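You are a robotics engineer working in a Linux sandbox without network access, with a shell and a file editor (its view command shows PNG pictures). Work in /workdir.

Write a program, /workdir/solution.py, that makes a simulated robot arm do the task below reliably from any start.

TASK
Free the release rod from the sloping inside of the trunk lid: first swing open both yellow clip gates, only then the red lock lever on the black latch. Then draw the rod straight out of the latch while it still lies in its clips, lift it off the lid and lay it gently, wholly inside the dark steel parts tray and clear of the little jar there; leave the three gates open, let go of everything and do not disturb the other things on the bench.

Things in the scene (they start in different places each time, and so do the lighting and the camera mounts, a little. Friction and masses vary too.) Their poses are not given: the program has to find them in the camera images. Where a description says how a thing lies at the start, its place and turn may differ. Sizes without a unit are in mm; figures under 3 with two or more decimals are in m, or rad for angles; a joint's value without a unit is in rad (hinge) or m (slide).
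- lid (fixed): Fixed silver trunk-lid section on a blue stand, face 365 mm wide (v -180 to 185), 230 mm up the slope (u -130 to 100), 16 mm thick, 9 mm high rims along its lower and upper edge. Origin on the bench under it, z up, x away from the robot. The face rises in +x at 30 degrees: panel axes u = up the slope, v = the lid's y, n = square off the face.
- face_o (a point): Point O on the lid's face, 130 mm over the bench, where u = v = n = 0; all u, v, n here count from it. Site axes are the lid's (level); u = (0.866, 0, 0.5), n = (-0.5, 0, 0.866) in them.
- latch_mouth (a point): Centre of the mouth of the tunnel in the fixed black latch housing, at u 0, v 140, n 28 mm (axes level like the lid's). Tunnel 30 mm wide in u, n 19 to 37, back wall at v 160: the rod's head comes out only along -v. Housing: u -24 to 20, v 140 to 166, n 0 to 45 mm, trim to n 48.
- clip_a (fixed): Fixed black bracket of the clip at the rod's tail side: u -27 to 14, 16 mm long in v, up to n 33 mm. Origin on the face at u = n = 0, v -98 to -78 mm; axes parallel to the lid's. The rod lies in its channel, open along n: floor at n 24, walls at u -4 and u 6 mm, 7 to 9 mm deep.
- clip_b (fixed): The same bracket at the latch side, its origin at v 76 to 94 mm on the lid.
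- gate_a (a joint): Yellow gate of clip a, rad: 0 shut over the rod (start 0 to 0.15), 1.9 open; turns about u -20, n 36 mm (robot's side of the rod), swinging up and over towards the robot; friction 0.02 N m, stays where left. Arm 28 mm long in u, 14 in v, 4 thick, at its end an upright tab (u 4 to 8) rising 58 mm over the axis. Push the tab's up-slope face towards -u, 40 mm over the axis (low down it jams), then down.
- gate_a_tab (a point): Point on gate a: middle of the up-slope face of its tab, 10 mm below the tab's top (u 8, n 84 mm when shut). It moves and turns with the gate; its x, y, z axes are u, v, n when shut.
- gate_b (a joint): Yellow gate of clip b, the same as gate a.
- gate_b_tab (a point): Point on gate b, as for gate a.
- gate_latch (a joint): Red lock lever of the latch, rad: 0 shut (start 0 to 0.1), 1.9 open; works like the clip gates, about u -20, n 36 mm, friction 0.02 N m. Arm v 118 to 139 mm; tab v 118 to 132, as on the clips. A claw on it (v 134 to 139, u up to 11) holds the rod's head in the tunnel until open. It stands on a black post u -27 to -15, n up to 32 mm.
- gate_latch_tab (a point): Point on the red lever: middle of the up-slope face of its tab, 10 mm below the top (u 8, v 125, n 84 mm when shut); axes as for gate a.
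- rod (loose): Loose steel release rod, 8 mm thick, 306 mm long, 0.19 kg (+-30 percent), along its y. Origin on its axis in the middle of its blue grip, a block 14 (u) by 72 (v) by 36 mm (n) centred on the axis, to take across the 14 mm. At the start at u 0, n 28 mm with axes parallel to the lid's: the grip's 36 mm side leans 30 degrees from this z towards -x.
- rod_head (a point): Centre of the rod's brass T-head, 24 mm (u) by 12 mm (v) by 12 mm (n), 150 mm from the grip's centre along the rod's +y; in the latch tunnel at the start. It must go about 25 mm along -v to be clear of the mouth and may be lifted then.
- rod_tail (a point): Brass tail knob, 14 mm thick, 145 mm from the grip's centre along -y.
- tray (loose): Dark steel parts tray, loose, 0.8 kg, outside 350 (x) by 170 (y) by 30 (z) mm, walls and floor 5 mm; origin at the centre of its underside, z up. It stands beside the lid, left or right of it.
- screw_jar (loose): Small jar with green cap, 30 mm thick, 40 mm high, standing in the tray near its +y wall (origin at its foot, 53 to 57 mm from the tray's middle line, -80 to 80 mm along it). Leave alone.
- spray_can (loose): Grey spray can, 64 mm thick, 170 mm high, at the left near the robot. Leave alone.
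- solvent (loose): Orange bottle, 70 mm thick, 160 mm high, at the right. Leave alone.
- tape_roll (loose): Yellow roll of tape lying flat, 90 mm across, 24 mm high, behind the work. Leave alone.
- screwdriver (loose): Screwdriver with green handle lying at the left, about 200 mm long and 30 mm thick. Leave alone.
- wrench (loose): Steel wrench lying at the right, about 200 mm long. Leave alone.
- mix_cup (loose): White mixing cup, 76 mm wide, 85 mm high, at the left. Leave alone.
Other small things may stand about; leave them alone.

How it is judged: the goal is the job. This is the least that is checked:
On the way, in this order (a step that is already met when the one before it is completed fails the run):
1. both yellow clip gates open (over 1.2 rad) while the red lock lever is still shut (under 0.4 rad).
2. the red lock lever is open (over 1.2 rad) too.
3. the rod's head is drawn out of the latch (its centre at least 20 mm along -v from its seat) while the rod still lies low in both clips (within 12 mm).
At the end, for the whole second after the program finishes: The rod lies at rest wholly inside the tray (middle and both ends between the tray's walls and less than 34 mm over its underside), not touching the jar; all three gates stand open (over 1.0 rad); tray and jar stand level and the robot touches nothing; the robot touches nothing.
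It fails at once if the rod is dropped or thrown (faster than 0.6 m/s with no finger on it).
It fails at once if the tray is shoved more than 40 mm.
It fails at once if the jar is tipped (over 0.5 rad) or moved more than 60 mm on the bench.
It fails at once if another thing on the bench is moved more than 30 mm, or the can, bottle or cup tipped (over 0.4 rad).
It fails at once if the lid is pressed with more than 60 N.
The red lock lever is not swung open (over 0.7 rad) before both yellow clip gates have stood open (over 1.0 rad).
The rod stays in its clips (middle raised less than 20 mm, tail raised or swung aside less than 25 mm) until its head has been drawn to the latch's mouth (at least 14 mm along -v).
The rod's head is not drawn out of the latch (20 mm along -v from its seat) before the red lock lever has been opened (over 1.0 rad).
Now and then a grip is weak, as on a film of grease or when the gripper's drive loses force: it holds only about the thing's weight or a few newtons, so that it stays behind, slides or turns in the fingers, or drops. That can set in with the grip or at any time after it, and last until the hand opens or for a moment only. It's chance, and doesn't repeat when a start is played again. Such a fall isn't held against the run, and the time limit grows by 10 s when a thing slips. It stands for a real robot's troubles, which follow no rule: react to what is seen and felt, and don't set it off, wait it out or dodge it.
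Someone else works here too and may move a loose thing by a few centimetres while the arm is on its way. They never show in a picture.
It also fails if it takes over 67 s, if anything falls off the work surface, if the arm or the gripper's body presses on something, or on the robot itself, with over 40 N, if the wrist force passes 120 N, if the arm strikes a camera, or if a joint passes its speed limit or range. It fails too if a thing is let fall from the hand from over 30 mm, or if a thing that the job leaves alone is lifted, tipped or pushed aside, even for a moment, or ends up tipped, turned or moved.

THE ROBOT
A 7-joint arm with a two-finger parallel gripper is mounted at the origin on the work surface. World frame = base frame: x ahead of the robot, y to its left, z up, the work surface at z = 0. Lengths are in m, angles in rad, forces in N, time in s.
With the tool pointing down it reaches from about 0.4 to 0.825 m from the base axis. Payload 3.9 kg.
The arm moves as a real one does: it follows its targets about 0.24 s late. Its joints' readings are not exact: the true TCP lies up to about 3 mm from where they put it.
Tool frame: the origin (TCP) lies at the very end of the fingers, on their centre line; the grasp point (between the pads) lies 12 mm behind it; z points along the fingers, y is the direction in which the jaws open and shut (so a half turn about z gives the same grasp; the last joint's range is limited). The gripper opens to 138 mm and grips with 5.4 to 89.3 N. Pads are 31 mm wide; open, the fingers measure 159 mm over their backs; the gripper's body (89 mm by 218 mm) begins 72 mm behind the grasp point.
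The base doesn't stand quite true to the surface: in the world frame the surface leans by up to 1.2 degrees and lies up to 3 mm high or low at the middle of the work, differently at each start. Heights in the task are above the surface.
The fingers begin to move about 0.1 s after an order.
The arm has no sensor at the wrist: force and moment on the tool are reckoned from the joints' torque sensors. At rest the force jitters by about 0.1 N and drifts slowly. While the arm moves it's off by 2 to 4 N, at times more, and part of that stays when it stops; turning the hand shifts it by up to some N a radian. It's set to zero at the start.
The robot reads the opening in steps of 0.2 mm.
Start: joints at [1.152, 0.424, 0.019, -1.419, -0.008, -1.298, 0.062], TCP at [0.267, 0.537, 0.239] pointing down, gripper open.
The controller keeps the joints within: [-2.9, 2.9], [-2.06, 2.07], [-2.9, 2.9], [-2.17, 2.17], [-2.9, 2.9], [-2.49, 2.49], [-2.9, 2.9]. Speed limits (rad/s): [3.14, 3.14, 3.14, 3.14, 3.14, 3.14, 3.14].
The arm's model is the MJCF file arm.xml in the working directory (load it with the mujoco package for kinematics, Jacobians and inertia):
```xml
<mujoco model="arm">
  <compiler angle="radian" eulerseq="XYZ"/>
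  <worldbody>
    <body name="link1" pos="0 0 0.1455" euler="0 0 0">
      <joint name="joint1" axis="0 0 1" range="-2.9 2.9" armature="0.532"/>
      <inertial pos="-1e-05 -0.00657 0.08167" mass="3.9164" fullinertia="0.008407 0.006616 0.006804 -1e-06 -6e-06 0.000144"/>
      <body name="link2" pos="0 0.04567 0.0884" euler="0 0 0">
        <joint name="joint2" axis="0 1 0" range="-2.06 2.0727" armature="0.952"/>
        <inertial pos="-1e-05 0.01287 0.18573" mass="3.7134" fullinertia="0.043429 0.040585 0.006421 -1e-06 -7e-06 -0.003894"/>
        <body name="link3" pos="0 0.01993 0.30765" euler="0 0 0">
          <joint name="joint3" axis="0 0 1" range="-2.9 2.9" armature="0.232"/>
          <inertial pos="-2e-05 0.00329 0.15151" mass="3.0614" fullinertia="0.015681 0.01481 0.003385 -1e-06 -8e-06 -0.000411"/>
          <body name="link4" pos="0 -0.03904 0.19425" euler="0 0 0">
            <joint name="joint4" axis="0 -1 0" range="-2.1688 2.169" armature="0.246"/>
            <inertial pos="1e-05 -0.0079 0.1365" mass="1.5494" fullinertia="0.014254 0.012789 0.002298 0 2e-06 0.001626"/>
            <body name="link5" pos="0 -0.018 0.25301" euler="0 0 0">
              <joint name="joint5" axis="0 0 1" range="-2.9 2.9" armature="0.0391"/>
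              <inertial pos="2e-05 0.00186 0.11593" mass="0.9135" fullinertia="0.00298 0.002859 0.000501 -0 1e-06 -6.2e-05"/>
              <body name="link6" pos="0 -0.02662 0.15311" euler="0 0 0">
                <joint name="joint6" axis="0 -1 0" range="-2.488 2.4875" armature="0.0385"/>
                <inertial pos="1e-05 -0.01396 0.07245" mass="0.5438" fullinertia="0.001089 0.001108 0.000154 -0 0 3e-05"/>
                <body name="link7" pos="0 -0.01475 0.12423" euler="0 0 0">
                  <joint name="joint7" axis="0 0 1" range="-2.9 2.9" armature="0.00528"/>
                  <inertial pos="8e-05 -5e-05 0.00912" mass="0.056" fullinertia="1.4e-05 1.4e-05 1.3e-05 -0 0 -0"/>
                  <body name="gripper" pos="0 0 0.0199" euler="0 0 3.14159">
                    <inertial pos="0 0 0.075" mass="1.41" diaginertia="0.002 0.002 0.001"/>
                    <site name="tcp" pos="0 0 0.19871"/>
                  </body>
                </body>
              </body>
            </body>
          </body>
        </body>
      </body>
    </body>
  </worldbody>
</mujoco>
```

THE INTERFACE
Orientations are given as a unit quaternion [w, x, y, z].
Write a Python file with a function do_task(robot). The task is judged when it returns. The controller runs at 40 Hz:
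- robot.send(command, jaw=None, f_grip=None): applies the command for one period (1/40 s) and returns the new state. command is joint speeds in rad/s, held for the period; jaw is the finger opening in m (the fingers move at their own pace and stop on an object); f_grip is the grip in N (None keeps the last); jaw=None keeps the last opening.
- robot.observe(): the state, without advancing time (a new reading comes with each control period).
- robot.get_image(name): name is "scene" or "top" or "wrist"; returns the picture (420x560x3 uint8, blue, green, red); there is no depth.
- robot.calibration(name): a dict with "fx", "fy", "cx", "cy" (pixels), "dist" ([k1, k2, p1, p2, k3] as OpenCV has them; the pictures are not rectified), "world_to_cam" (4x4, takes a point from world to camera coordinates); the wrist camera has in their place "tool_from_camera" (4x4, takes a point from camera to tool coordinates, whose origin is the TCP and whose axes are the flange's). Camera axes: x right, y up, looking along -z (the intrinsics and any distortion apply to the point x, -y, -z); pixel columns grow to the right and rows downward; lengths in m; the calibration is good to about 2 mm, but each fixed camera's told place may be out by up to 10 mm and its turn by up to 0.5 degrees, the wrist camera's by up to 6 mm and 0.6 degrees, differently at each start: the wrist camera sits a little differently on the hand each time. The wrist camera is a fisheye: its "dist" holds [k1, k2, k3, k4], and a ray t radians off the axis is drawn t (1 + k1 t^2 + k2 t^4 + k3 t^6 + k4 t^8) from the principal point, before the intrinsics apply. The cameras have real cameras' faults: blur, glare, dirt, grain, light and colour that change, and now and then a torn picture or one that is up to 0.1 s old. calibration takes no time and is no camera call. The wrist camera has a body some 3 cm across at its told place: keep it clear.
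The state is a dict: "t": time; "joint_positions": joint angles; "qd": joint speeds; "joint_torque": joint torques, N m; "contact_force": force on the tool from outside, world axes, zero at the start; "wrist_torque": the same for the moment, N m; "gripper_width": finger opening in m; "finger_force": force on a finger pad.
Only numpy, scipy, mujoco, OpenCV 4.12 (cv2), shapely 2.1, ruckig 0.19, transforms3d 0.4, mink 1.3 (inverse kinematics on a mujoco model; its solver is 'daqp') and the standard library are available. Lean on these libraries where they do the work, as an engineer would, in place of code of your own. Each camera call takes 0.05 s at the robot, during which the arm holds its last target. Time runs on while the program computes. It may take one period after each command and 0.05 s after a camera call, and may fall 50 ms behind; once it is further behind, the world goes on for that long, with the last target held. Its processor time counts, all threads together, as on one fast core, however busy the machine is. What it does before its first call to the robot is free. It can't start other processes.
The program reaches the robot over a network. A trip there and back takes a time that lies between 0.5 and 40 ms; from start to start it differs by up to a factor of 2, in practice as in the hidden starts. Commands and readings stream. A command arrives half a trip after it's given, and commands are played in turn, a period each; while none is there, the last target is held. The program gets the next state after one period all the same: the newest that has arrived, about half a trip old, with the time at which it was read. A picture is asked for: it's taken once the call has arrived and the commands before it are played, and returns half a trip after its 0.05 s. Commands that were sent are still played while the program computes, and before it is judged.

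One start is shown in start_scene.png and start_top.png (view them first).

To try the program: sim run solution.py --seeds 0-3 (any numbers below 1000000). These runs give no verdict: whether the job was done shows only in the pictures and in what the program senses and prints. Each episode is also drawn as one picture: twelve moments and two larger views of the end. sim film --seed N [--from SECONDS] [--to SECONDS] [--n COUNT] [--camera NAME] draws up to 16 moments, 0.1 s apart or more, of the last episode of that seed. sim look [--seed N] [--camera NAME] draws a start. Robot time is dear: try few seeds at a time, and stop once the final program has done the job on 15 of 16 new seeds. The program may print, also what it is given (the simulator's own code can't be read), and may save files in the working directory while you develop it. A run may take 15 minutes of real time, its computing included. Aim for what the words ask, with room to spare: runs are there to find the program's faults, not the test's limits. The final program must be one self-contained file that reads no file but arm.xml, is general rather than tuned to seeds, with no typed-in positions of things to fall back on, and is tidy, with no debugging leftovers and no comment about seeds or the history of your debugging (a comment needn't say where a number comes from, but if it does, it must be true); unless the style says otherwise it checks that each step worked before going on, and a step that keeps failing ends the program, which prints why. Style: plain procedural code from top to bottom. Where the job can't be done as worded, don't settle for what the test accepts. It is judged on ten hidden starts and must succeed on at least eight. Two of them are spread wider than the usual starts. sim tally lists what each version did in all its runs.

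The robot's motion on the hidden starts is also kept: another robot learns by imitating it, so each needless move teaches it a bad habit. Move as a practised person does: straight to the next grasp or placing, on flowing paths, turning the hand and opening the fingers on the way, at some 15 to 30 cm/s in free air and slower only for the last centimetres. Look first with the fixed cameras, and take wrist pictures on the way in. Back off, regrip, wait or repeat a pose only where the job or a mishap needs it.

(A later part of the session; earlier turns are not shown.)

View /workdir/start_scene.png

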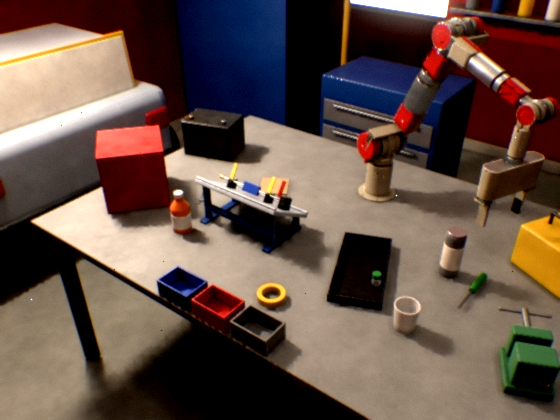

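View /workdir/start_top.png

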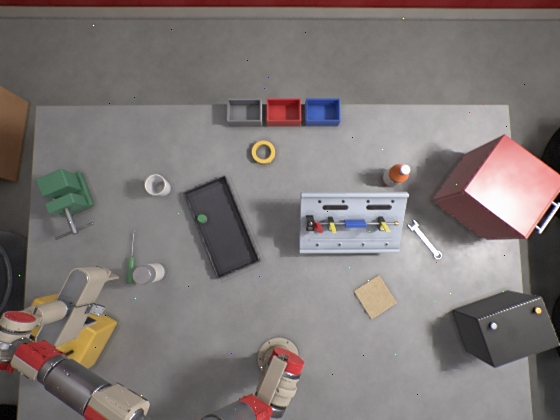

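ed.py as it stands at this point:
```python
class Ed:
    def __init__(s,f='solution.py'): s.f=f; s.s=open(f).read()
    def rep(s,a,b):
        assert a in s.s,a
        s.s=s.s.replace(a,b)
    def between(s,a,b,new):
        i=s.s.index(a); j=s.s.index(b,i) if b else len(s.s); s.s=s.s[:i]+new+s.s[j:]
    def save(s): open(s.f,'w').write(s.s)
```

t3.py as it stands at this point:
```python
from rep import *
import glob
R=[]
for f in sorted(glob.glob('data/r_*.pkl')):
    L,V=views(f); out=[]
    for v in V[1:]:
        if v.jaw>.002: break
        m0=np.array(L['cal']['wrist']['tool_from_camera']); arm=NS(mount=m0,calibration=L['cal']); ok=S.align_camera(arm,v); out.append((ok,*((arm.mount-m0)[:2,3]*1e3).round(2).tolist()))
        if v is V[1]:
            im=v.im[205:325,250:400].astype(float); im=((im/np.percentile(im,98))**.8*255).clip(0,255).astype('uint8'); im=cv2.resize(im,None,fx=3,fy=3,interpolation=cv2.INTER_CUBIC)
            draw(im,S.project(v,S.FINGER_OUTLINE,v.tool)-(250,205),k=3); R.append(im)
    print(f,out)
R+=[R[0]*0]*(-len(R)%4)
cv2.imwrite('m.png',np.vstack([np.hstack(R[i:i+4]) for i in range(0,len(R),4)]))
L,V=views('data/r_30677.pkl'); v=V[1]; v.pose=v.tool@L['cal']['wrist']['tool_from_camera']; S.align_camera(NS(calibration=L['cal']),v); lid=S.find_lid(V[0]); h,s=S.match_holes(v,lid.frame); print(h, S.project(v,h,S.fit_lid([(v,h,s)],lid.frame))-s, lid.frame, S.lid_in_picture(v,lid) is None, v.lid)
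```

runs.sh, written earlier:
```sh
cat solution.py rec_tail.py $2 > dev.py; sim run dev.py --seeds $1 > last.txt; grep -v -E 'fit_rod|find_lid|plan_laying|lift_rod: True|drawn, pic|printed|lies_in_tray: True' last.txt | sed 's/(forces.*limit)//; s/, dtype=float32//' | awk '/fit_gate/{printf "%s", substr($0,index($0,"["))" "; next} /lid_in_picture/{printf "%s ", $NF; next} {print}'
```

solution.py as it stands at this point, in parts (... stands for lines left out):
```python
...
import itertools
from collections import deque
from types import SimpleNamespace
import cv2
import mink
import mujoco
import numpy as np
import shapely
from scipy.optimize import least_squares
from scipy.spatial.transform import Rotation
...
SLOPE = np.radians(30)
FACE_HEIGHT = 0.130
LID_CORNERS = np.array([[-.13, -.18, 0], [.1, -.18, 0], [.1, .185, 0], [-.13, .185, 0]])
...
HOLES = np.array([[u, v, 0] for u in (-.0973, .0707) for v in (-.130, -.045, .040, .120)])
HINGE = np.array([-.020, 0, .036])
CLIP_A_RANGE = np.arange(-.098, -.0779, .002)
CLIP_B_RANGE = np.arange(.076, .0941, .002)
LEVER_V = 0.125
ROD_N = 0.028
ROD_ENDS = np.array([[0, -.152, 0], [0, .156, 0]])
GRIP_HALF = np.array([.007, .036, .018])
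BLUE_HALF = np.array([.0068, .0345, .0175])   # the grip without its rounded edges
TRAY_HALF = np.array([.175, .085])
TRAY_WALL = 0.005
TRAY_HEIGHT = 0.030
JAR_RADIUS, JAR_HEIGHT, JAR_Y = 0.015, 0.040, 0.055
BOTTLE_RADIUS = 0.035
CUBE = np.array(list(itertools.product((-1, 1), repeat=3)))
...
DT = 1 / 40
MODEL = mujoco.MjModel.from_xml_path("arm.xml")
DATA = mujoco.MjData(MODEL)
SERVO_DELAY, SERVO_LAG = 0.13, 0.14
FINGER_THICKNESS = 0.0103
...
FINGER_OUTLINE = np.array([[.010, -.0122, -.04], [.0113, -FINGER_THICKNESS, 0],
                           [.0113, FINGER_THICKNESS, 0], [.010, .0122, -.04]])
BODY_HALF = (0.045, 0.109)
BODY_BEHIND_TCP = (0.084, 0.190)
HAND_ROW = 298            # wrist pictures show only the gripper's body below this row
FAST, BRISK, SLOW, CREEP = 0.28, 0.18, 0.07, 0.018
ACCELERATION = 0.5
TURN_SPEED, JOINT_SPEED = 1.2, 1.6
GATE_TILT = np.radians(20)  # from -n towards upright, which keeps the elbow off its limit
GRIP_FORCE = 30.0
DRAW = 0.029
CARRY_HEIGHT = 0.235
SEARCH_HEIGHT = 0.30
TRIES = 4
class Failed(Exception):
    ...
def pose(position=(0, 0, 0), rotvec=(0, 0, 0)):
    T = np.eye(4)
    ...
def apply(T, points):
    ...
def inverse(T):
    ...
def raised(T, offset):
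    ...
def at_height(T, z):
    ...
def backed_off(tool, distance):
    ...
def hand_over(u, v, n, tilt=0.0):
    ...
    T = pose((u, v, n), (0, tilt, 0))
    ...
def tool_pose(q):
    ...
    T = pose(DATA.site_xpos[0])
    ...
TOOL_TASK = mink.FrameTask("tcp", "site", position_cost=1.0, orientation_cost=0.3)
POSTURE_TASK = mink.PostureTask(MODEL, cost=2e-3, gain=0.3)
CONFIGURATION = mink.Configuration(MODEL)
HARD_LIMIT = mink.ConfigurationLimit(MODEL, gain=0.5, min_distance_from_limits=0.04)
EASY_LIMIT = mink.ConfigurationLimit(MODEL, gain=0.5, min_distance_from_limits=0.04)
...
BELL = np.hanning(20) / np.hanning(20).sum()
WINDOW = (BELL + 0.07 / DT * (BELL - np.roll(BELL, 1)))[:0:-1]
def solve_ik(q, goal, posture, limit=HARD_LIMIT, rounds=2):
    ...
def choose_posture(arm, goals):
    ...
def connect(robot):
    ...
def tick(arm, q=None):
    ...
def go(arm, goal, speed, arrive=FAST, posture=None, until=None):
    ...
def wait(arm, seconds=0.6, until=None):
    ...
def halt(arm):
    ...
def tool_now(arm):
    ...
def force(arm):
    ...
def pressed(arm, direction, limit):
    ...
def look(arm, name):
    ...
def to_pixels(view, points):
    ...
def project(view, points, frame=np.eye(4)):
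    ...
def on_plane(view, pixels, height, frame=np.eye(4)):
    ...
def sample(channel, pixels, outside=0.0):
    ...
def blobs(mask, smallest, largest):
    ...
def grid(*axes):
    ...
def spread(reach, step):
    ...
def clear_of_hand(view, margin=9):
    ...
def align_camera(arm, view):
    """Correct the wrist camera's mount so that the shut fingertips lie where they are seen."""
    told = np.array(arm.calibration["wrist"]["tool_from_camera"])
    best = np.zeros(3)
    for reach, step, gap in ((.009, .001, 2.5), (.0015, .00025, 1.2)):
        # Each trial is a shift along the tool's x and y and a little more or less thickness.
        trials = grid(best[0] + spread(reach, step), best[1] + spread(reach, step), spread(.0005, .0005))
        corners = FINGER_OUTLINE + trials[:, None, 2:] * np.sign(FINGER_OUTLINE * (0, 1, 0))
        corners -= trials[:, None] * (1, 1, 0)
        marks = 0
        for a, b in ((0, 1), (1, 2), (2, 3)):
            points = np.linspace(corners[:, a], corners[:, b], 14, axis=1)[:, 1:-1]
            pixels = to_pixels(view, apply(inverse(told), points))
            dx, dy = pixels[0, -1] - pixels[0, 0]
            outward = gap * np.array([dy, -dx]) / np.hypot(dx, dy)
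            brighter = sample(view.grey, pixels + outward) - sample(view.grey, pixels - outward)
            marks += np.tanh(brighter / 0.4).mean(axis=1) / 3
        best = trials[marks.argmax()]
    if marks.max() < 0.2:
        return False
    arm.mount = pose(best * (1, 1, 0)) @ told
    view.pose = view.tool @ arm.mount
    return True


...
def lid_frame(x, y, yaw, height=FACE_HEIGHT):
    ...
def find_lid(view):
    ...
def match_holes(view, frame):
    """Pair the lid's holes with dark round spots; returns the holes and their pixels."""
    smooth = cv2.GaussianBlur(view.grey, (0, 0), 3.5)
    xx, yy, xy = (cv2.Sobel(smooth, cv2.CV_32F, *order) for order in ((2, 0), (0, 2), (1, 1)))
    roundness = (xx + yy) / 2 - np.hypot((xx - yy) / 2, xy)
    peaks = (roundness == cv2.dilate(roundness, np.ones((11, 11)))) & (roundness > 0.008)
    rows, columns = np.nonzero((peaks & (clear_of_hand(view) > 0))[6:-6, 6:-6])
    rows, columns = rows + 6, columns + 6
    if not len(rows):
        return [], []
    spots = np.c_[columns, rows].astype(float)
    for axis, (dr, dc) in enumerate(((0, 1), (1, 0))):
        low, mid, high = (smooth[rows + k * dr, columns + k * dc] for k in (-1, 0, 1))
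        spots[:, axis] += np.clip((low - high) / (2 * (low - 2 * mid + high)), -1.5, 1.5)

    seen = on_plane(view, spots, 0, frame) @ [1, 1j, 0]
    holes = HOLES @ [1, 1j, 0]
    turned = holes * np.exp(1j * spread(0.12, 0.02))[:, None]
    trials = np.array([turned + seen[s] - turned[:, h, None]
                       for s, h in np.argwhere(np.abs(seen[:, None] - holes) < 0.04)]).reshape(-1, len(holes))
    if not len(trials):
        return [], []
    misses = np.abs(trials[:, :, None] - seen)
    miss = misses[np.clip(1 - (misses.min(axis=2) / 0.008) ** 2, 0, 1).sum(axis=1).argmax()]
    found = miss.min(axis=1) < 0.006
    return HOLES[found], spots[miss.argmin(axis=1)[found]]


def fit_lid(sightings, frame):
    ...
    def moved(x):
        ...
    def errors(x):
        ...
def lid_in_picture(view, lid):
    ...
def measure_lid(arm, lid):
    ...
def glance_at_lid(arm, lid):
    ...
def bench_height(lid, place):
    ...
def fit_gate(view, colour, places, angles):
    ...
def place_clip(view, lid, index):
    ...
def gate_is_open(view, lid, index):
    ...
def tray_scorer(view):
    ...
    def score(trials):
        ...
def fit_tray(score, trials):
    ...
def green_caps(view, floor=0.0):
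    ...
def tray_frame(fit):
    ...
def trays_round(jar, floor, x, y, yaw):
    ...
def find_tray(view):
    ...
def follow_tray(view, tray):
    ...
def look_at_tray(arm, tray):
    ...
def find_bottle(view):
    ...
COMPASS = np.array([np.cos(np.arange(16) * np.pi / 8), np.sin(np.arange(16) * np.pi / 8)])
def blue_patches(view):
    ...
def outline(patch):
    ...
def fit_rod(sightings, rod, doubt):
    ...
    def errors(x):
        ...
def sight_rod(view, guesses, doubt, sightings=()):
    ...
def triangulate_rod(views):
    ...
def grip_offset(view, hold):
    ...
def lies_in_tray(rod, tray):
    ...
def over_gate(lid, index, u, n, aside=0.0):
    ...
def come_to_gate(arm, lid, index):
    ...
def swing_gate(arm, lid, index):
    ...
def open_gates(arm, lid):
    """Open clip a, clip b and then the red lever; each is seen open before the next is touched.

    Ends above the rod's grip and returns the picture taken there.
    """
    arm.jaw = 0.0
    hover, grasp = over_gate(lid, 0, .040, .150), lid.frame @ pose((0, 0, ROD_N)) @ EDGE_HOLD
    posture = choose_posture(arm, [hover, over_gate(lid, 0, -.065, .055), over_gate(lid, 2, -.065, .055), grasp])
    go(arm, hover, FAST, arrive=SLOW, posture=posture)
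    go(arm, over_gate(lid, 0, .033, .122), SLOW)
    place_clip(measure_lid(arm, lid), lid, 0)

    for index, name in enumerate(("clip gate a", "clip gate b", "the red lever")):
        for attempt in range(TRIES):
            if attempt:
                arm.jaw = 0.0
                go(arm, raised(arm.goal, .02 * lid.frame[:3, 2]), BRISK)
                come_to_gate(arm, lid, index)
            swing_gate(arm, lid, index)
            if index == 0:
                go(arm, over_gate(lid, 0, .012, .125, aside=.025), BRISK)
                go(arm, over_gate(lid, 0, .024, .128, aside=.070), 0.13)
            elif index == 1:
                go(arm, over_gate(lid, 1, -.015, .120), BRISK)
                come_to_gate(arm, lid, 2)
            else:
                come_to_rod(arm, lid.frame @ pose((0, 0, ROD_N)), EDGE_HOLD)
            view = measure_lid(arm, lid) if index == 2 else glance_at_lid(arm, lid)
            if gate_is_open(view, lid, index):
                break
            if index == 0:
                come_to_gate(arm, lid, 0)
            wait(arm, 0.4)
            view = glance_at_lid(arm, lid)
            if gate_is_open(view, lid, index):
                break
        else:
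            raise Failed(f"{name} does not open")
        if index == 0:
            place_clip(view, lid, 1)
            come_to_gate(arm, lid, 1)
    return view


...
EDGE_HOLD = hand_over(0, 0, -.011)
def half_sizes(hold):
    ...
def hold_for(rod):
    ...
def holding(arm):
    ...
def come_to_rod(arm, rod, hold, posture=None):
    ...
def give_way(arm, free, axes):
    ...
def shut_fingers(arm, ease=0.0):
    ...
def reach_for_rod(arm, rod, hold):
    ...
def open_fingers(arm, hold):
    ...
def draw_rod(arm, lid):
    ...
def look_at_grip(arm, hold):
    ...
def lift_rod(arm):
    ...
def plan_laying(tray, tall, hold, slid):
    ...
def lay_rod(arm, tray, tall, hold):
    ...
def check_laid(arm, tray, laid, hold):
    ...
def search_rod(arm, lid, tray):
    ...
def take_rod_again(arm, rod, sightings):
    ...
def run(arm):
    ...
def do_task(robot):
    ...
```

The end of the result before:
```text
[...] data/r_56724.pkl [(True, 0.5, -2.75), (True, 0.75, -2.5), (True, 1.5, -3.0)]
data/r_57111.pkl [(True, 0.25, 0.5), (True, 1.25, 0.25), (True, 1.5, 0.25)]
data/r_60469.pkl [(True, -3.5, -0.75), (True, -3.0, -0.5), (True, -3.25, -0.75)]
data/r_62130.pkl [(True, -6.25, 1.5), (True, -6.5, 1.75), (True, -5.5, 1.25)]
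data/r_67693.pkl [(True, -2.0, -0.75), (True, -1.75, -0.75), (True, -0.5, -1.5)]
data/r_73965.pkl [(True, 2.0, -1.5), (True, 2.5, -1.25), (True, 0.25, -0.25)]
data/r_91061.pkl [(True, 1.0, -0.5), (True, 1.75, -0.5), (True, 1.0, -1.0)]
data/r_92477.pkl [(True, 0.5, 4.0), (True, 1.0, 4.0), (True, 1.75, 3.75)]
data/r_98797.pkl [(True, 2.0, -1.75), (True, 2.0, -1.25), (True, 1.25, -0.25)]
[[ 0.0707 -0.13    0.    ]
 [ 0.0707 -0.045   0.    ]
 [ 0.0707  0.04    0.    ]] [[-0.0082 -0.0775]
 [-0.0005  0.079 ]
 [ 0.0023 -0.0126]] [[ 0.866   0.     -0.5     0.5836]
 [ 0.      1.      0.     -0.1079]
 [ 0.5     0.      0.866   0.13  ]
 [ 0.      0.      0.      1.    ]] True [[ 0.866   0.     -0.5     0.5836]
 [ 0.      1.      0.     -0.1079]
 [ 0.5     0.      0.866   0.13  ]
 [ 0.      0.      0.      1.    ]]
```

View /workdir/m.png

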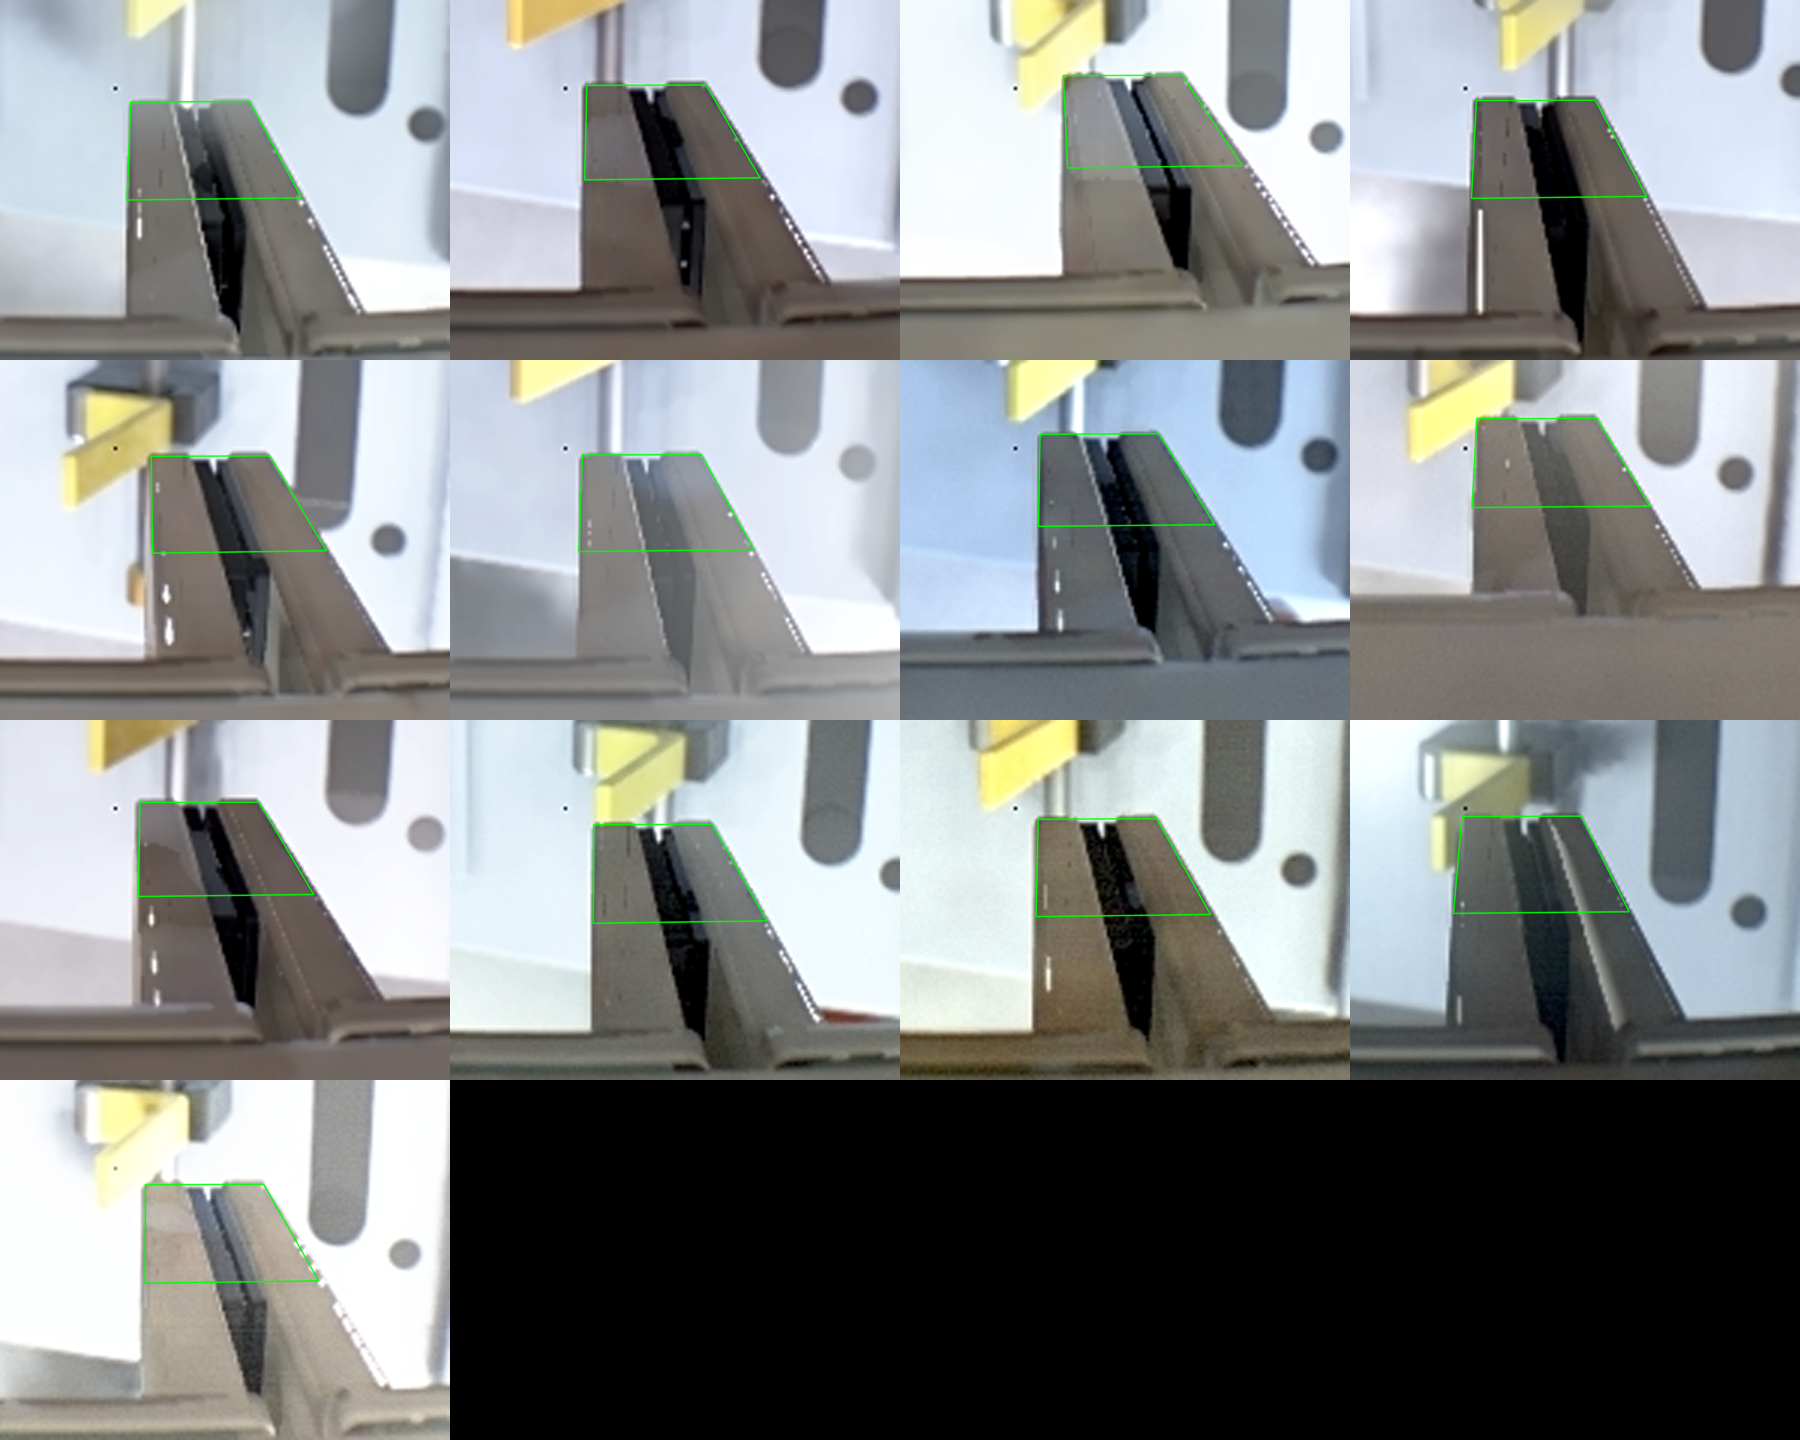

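```bash
cd /workdir; python - <<'E'
from ed import Ed
e=Ed(); rep,between=e.rep,e.between
rep("    best = np.zeros(3)\n","""    # Nothing counts as darker than the fingers' metal, lest the black pads pass for their edge.
    metal = sample(view.grey, to_pixels(view, apply(inverse(told), grid([.01], spread(.008, .001), [-.02, -.04]))))
    grey = np.maximum(view.grey, np.float32(np.percentile(metal, 65)))
    best = np.zeros(3)
""")
rep("sample(view.grey, pixels + outward) - sample(view.grey, pixels - outward)","sample(grey, pixels + outward) - sample(grey, pixels - outward)")
rep("turned = holes * np.exp(1j * spread(0.12, 0.02))[:, None]","turned = holes * np.exp(grid(spread(.06, .03), spread(.12, .03)) @ [1, 1j])[:, None]")
rep("hover, grasp = over_gate(lid, 0, .040, .150)","hover, grasp = over_gate(lid, 0, .040, .146)")
rep("go(arm, hover, FAST, arrive=SLOW, posture=posture)\n    go(arm, over_gate(lid, 0, .033, .122), SLOW)","go(arm, hover, FAST, arrive=0.05, posture=posture)\n    go(arm, over_gate(lid, 0, .033, .123), 0.05)")
e.save()
E
python t3.py | cut -c1-150
cat > mis.py <<'E'

import inspect
_M = dict(t0=None)
def _stack():
    f = inspect.currentframe(); out = []
    while f: out.append(f.f_code.co_name); f = f.f_back
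    return out
def MISHAP(a, jaw, f):
    if 'plan' not in _M:
        _M['plan'] = PLANS[int(abs(a.calibration['top']['world_to_cam'][:3].sum()) * 1e6) % 100000]; print('MISHAP', _M['plan'])
    for k, (where, delay, dur) in enumerate(_M['plan']):
        if k not in _M and where in _stack(): _M[k] = a.state['t']
        if k in _M and delay <= a.state['t'] - _M[k] < delay + dur: return max(jaw, 0.019), f
    return jaw, f
TAG = 'm'
PLANS = {17413: [('draw_rod', 0.45, 0.9), ('lift_rod', 0.0, 0.75)], 91061: [('lay_rod', 1.2, 0.2)], 62130: [('lay_rod', 0.15, 0.2)], 56724: [('lay_rod', 2.3, 0.2)]}
E
bash runs.sh 100-103 mis.py
```

```text
data/r_17413.pkl [(True, 1.5, 0.75), (True, 3.5, 0.25), (True, 2.5, 0.75)]
data/r_29835.pkl [(True, -1.5, -0.25), (True, -1.5, -0.25), (True, -6.5, 2.75)]
data/r_30677.pkl [(True, -3.5, -4.75), (True, -3.0, -4.5), (True, -3.75, -4.75), (True, -3.5, -4.75)]
data/r_42481.pkl [(True, 1.0, 1.5), (True, 1.5, 1.25), (True, 2.0, 1.25)]
data/r_56724.pkl [(True, 0.25, -1.5), (True, 0.75, -2.75), (True, 1.0, -3.0)]
data/r_57111.pkl [(True, 0.25, 0.5), (True, 0.75, 0.5), (True, 1.25, 0.25)]
data/r_60469.pkl [(True, -3.5, -0.75), (True, -3.75, -0.25), (True, -3.5, -0.75)]
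data/r_62130.pkl [(True, -6.25, 1.5), (True, -6.5, 1.75), (True, -5.5, 1.25)]
data/r_67693.pkl [(True, -2.0, -0.75), (True, -2.0, -0.75), (True, -1.0, -1.5)]
data/r_73965.pkl [(True, 2.0, -1.5), (True, 2.5, -1.25), (True, 2.5, -1.25)]
data/r_91061.pkl [(True, 1.0, -0.5), (True, 1.25, -0.5), (True, 1.0, -1.0)]
data/r_92477.pkl [(True, 0.5, 4.0), (True, 1.0, 4.0), (True, 1.75, 3.75)]
data/r_98797.pkl [(True, 2.0, -1.5), (True, 1.75, -1.25), (True, 1.75, -1.25)]
[[-0.0973 -0.13    0.    ]
 [-0.0973 -0.045   0.    ]
 [-0.0973  0.04    0.    ]
 [ 0.0707 -0.13    0.    ]
 [ 0.0707 -0.045   0.    ]
 [ 0.0707  0.04    0.    ]] [[ 0.3691 -0.066 ]
 [ 0.2377 -0.1059]
 [ 0.1468 -0.1853]
 [-0.1655  0.6613]
 [-0.1863  0.1503]
 [-0.2736 -0.4415]] [[ 0.866   0.     -0.5     0.5836]
 [ 0.      1.      0.     -0.1079]
 [ 0.5     0.      0.866   0.13  ]
 [ 0.      0.      0.      1.    ]] False [[ 0.8688 -0.0133 -0.495   0.5658]
 [ 0.0144  0.9999 -0.0015 -0.1239]
 [ 0.495  -0.0059  0.8689  0.1346]
 [ 0.      0.      0.      1.    ]]
seed 100: ran (35.3 s, 0.54 s of it while the program computed)
  peaks : {'wrist_N': 15.13, 'joint_speed': 0.45}
     0.07- 0.07 find_tray: (([ 0.4903, 0.1384, 0.  , -0.12 ]), ([0.0466, 0.0564, 0.037 ]))
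    MISHAP [('draw_rod', 0.45, 0.9), ('lift_rod', 0.0, 0.75)]
     4.58- 4.58 align_camera: (True, ([1.5 , 0.75, 0. ]))
6) [-0.078 0.  ] 6) [-0.078 1.6 ] [0.086 0.15 ] None) [0.086 1.7 ] 5) [0.125 1.7 ]     14.53-15.83 reach_for_rod: (True, ([-0.1, -3. , -0.9, 0.1, 0. , 0.2]))
    15.83-16.13 shut_fingers: (([ 1.7664, -0.3719, -0.6026]), 0.01392)
    16.22-16.22 grip_offset: 0.001041427862399186
    17.09-17.09 grip_offset: 0.021325331185539087
    The rod has stayed behind; gripping it again.
    18.04-18.34 shut_fingers: (([ 1.1788, 0.0534, -3.2109]), 0.01392)
    18.42-18.42 grip_offset: 0.01123896201428023
    19.27-19.27 grip_offset: 0.01171985320311965
    15.83-19.27 draw_rod: (([ -1.4, -38.9, 21. , 89.9,  0.3, 180. ]), ([1.7471, 2.1074, 0.1952]))
    20.00-20.25 lay_rod: (False, ([ 156.3, -422.4, 208.5,  89.1,  0.1, 150.3]), ([0.2823, 0.1686, 0.0741]))
    20.25-23.11 search_rod: [ 597.3 -291.9 152.  172.  17.1 180. ]
    23.11-23.11 lies_in_tray: False
    The rod is not in the tray yet; taking it again.
    24.62-25.97 reach_for_rod: (True, ([-5.6, -1.9, -1.6, 0.4, -0.2, 0.1]))
    25.97-26.27 shut_fingers: (([-0.214 , -2.8998, -0.9895]), 0.01392)
    29.75-29.75 follow_tray: (True, ([ 0.4938, 0.1516, 0.0021, -0.135 ]), ([0.9747]), ([0.0434, 0.0568, 0.037 ]))
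    29.75-29.75 grip_offset: 0.005338632148017728
    26.99-32.10 lay_rod: (True, ([ -7.3, -15.9, 12.5, -0. ,  0. , 179.9]), ([-3.5119, 1.854 , 6.7735]))
    33.91-33.91 follow_tray: (True, ([ 0.4912, 0.1515, 0.0021, -0.123 ]), ([1.0785]), ([0.0457, 0.0577, 0.037 ]))
    32.10-33.91 check_laid: [  1.3 -16.7  23.1  88.1  -0.3 -179.3]
    The gates were seen open and the rod lies in the tray.
    data/r_17413m.pkl
seed 101: stopped at 21.85 s: the arm or the gripper's body pressed on something with over 40 N (gripper body/arm wrist3 on lid_c0) (21.85 s, 0.22 s of it while the program computed)
  peaks : {'wrist_N': 40.6, 'joint_speed': 0.64}
     0.06- 0.06 find_tray: (([ 0.5091, -0.0957, 0.  , 0.246 ]), ([0.0241, 0.0511, 0.037 ]))
    MISHAP [('lay_rod', 1.2, 0.2)]
     2.37- 2.37 align_camera: (True, ([ 1. , -0.5, 0. ]))
6) [-0.08 0. ] 6) [-0.08 1.6 ] [0.078 0.15 ] 4) [0.078 1.6 ] 5) [0.125 1.6 ]     12.32-13.62 reach_for_rod: (True, ([ 0.1, -0.8, -1.4, -0. , -0. , 0.1]))
    13.62-13.92 shut_fingers: (([ 3.1082, -1.1193, -0.6452]), 0.01392)
    13.99-13.99 grip_offset: -0.0016107096182162283
    15.38-15.38 grip_offset: -0.0016079033729005845
    13.62-15.38 draw_rod: (([ 0.1, -26.5, 18. , 90. , -0.3, 179.8]), ([3.9018, 2.6375, 0.9087]))
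    16.11-17.76 lay_rod: (False, ([ 5.1, 122.1, 234.8, 29.5,  0.6, 168.5]), ([-0.8547, 2.6201, -1.814 ]))
    17.76-20.23 search_rod: [378.9 -16.7 -31.2 82.6 28.8 41. ]
    20.23-20.23 lies_in_tray: False
    The rod is not in the tray yet; taking it again.
seed 102: ran (37.14 s, 0.48 s of it while the program computed)
  peaks : {'wrist_N': 15.11, 'joint_speed': 0.45}
     0.06- 0.06 find_tray: (([0.6262, 0.29 , 0.  , 0.16 ]), ([0.017 , 0.0599, 0.037 ]))
    MISHAP [('lay_rod', 0.15, 0.2)]
     3.95- 3.95 align_camera: (True, ([-6.75, 2.5 , 0. ]))
6) [-0.096 0.  ] 6) [-0.096 1.9 ] [0.084 0.  ] None) [0.088 1.8 ] 5) [0.125 1.9 ]     14.03-15.33 reach_for_rod: (True, ([ 0.5, -1.6, -0.8, 0. , 0. , 0.2]))
    15.33-15.63 shut_fingers: (([ 0.2019, -0.4411, 1.1159]), 0.01392)
    15.70-15.70 grip_offset: 0.00255418665933241
    16.70-16.70 grip_offset: 0.0020767452769383608
    15.33-16.70 draw_rod: (([ -0.7, -27.2,  18.4,  90. ,  0. , -179.9]), ([ 6.154 , 1.9889, -0.2627]))
    17.43-18.02 lay_rod: (False, ([-173.5, -397.2, 236.4,  71.4,  -1.1, 151.2]), ([ 0.0783, -0.751 , -0.0841]))
    18.02-20.71 search_rod: [ 498.7 -155.1 114.9  -7.2  14.2 -14.4]
    20.71-20.71 lies_in_tray: False
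    The rod is not in the tray yet; taking it again.
    22.43-25.17 search_rod: [ 500.8 -145.1 147.1  -3.4  28.7  0.4]
    25.17-25.17 lies_in_tray: False
    The rod is not in the tray yet; taking it again.
    26.77-28.12 reach_for_rod: (True, ([-0.4, -0.6, -2.9, 0.1, -0. , -0.1]))
    28.12-28.42 shut_fingers: (([-1.3538, 0.6975, 4.4957]), 0.01392)
    31.56-31.56 follow_tray: (True, ([ 0.6154, 0.2801, -0.0027, 0.167 ]), ([0.6557]), ([0.0116, 0.0583, 0.037 ]))
    31.56-31.56 grip_offset: -0.0016258167056660954
    29.19-33.91 lay_rod: (True, ([ -1.2, -19.7,  14. ,  -0. ,  0.2, -179.9]), ([0.3809, 1.3582, 4.3056]))
    35.73-35.73 follow_tray: (True, ([ 0.6133, 0.2813, -0.0027, 0.164 ]), ([0.9925]), ([0.0139, 0.0568, 0.037 ]))
    33.91-35.73 check_laid: [ 3.1 -24.4 24. -89.8 -2.1 -2.2]
    The gates were seen open and the rod lies in the tray.
    data/r_62130m.pkl
seed 103: stopped at 55.18 s: the program stopped with an error, or used up its computing time (55.18 s, 0.89 s of it while the program computed)
  peaks : {'wrist_N': 24.33, 'joint_speed': 0.48}
     0.07- 0.07 find_tray: (([ 0.5084, -0.1834, 0.  , 0.  ]), ([0.067 , 0.0492, 0.037 ]))
    MISHAP [('lay_rod', 2.3, 0.2)]
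     2.45- 2.45 align_camera: (True, ([ 0.25, -2.5 , 0. ]))
7) [-0.088 0.15 ] 6) [-0.088 1.7 ] [0.092 0.  ] 4) [0.092 1.9 ] 5) [0.125 1.8 ]     12.49-13.79 reach_for_rod: (True, ([-0.2, -0.7, -0.8, -0.1, -0. , 0. ]))
    13.79-14.09 shut_fingers: (([-0.4398, 0.0371, -0.1472]), 0.01392)
    14.17-14.17 grip_offset: -0.0010797773279885205
    15.10-15.10 grip_offset: -0.0014783286644659884
    13.79-15.10 draw_rod: (([  0.1, -27.9,  18.5,  90.1,  0.1, -180. ]), ([3.5292, 1.1735, 0.4993]))
    18.33-18.33 follow_tray: (True, ([ 0.5127, -0.2098, -0.0006, 0.02 ]), ([1.0082]), ([0.0672, 0.0581, 0.037 ]))
    18.33-18.33 grip_offset: -0.0010645347571376345
    15.82-18.56 lay_rod: (False, ([ -2.2,  8.2, 207.5, -0.9, -0.2, 180. ]), ([-0.9816, -1.2877, 0.8544]))
    21.43-21.43 follow_tray: (True, ([ 0.5071, -0.2065, -0.0006, 0.005 ]), ([1.1946]), ([0.068 , 0.0552, 0.037 ]))
    18.56-21.43 search_rod: [ 474. -177.6  46.7  93.2  61.5 -25.5]
    21.43-21.43 lies_in_tray: False
    The rod is not in the tray yet; taking it again.
    26.68-26.68 follow_tray: (True, ([ 0.5039, -0.2086, -0.0006, 0.011 ]), ([1.5823]), ([0.0723, 0.0548, 0.037 ]))
    23.47-26.68 search_rod: [ 471.6 -181.4  33.5 114.2  57.1  -6. ]
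    26.68-26.68 lies_in_tray: False
    The rod is not in the tray yet; taking it again.
    28.87-32.27 search_rod: [ 324.3 -145.6 -12.9 133.7 -12.2 111.4]
    32.27-32.27 lies_in_tray: False
    The rod is not in the tray yet; taking it again.
    40.41-40.41 follow_tray: (True, ([ 0.5021, -0.2086, -0.0006, 0.011 ]), ([1.0171]), ([0.0723, 0.0548, 0.04 ]))
    35.42-40.41 search_rod: [ 466.4 -181.  28.1 108.6  55.4  -7.5]
    40.41-40.41 lies_in_tray: False
    The rod is not in the tray yet; taking it again.
    46.84-46.84 follow_tray: (True, ([ 0.5048, -0.208 , -0.0006, 0.011 ]), ([1.5917]), ([0.0711, 0.0548, 0.037 ]))Traceback (most recent call last):
      File "/workdir/dev.py", line 1095, in do_task
        pickle.dump(LOG, open(name, 'wb')); print(name)
        ~~~~~~~~~~~^^^^^^^^^^^^^^^^^^^^^^^
    OSError: [Errno 27] File too large
    
    43.38-46.84 search_rod: [ 471.5 -181.3  32.9 113.9  57.3  -4.2]
    46.84-46.84 lies_in_tray: False
    The rod is not in the tray yet; taking it again.
    52.41-52.41 follow_tray: (True, ([ 0.5051, -0.2082, -0.0006, 0.005 ]), ([1.5027]), ([0.0708, 0.0552, 0.037 ]))
    48.99-52.41 search_rod: [ 471.7 -181.5  31.9 112.8  56.6  -4.8]
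    52.41-52.41 lies_in_tray: False
    The rod is not in the tray yet; taking it again.
    Stopped: the rod keeps getting away.
4 run
```

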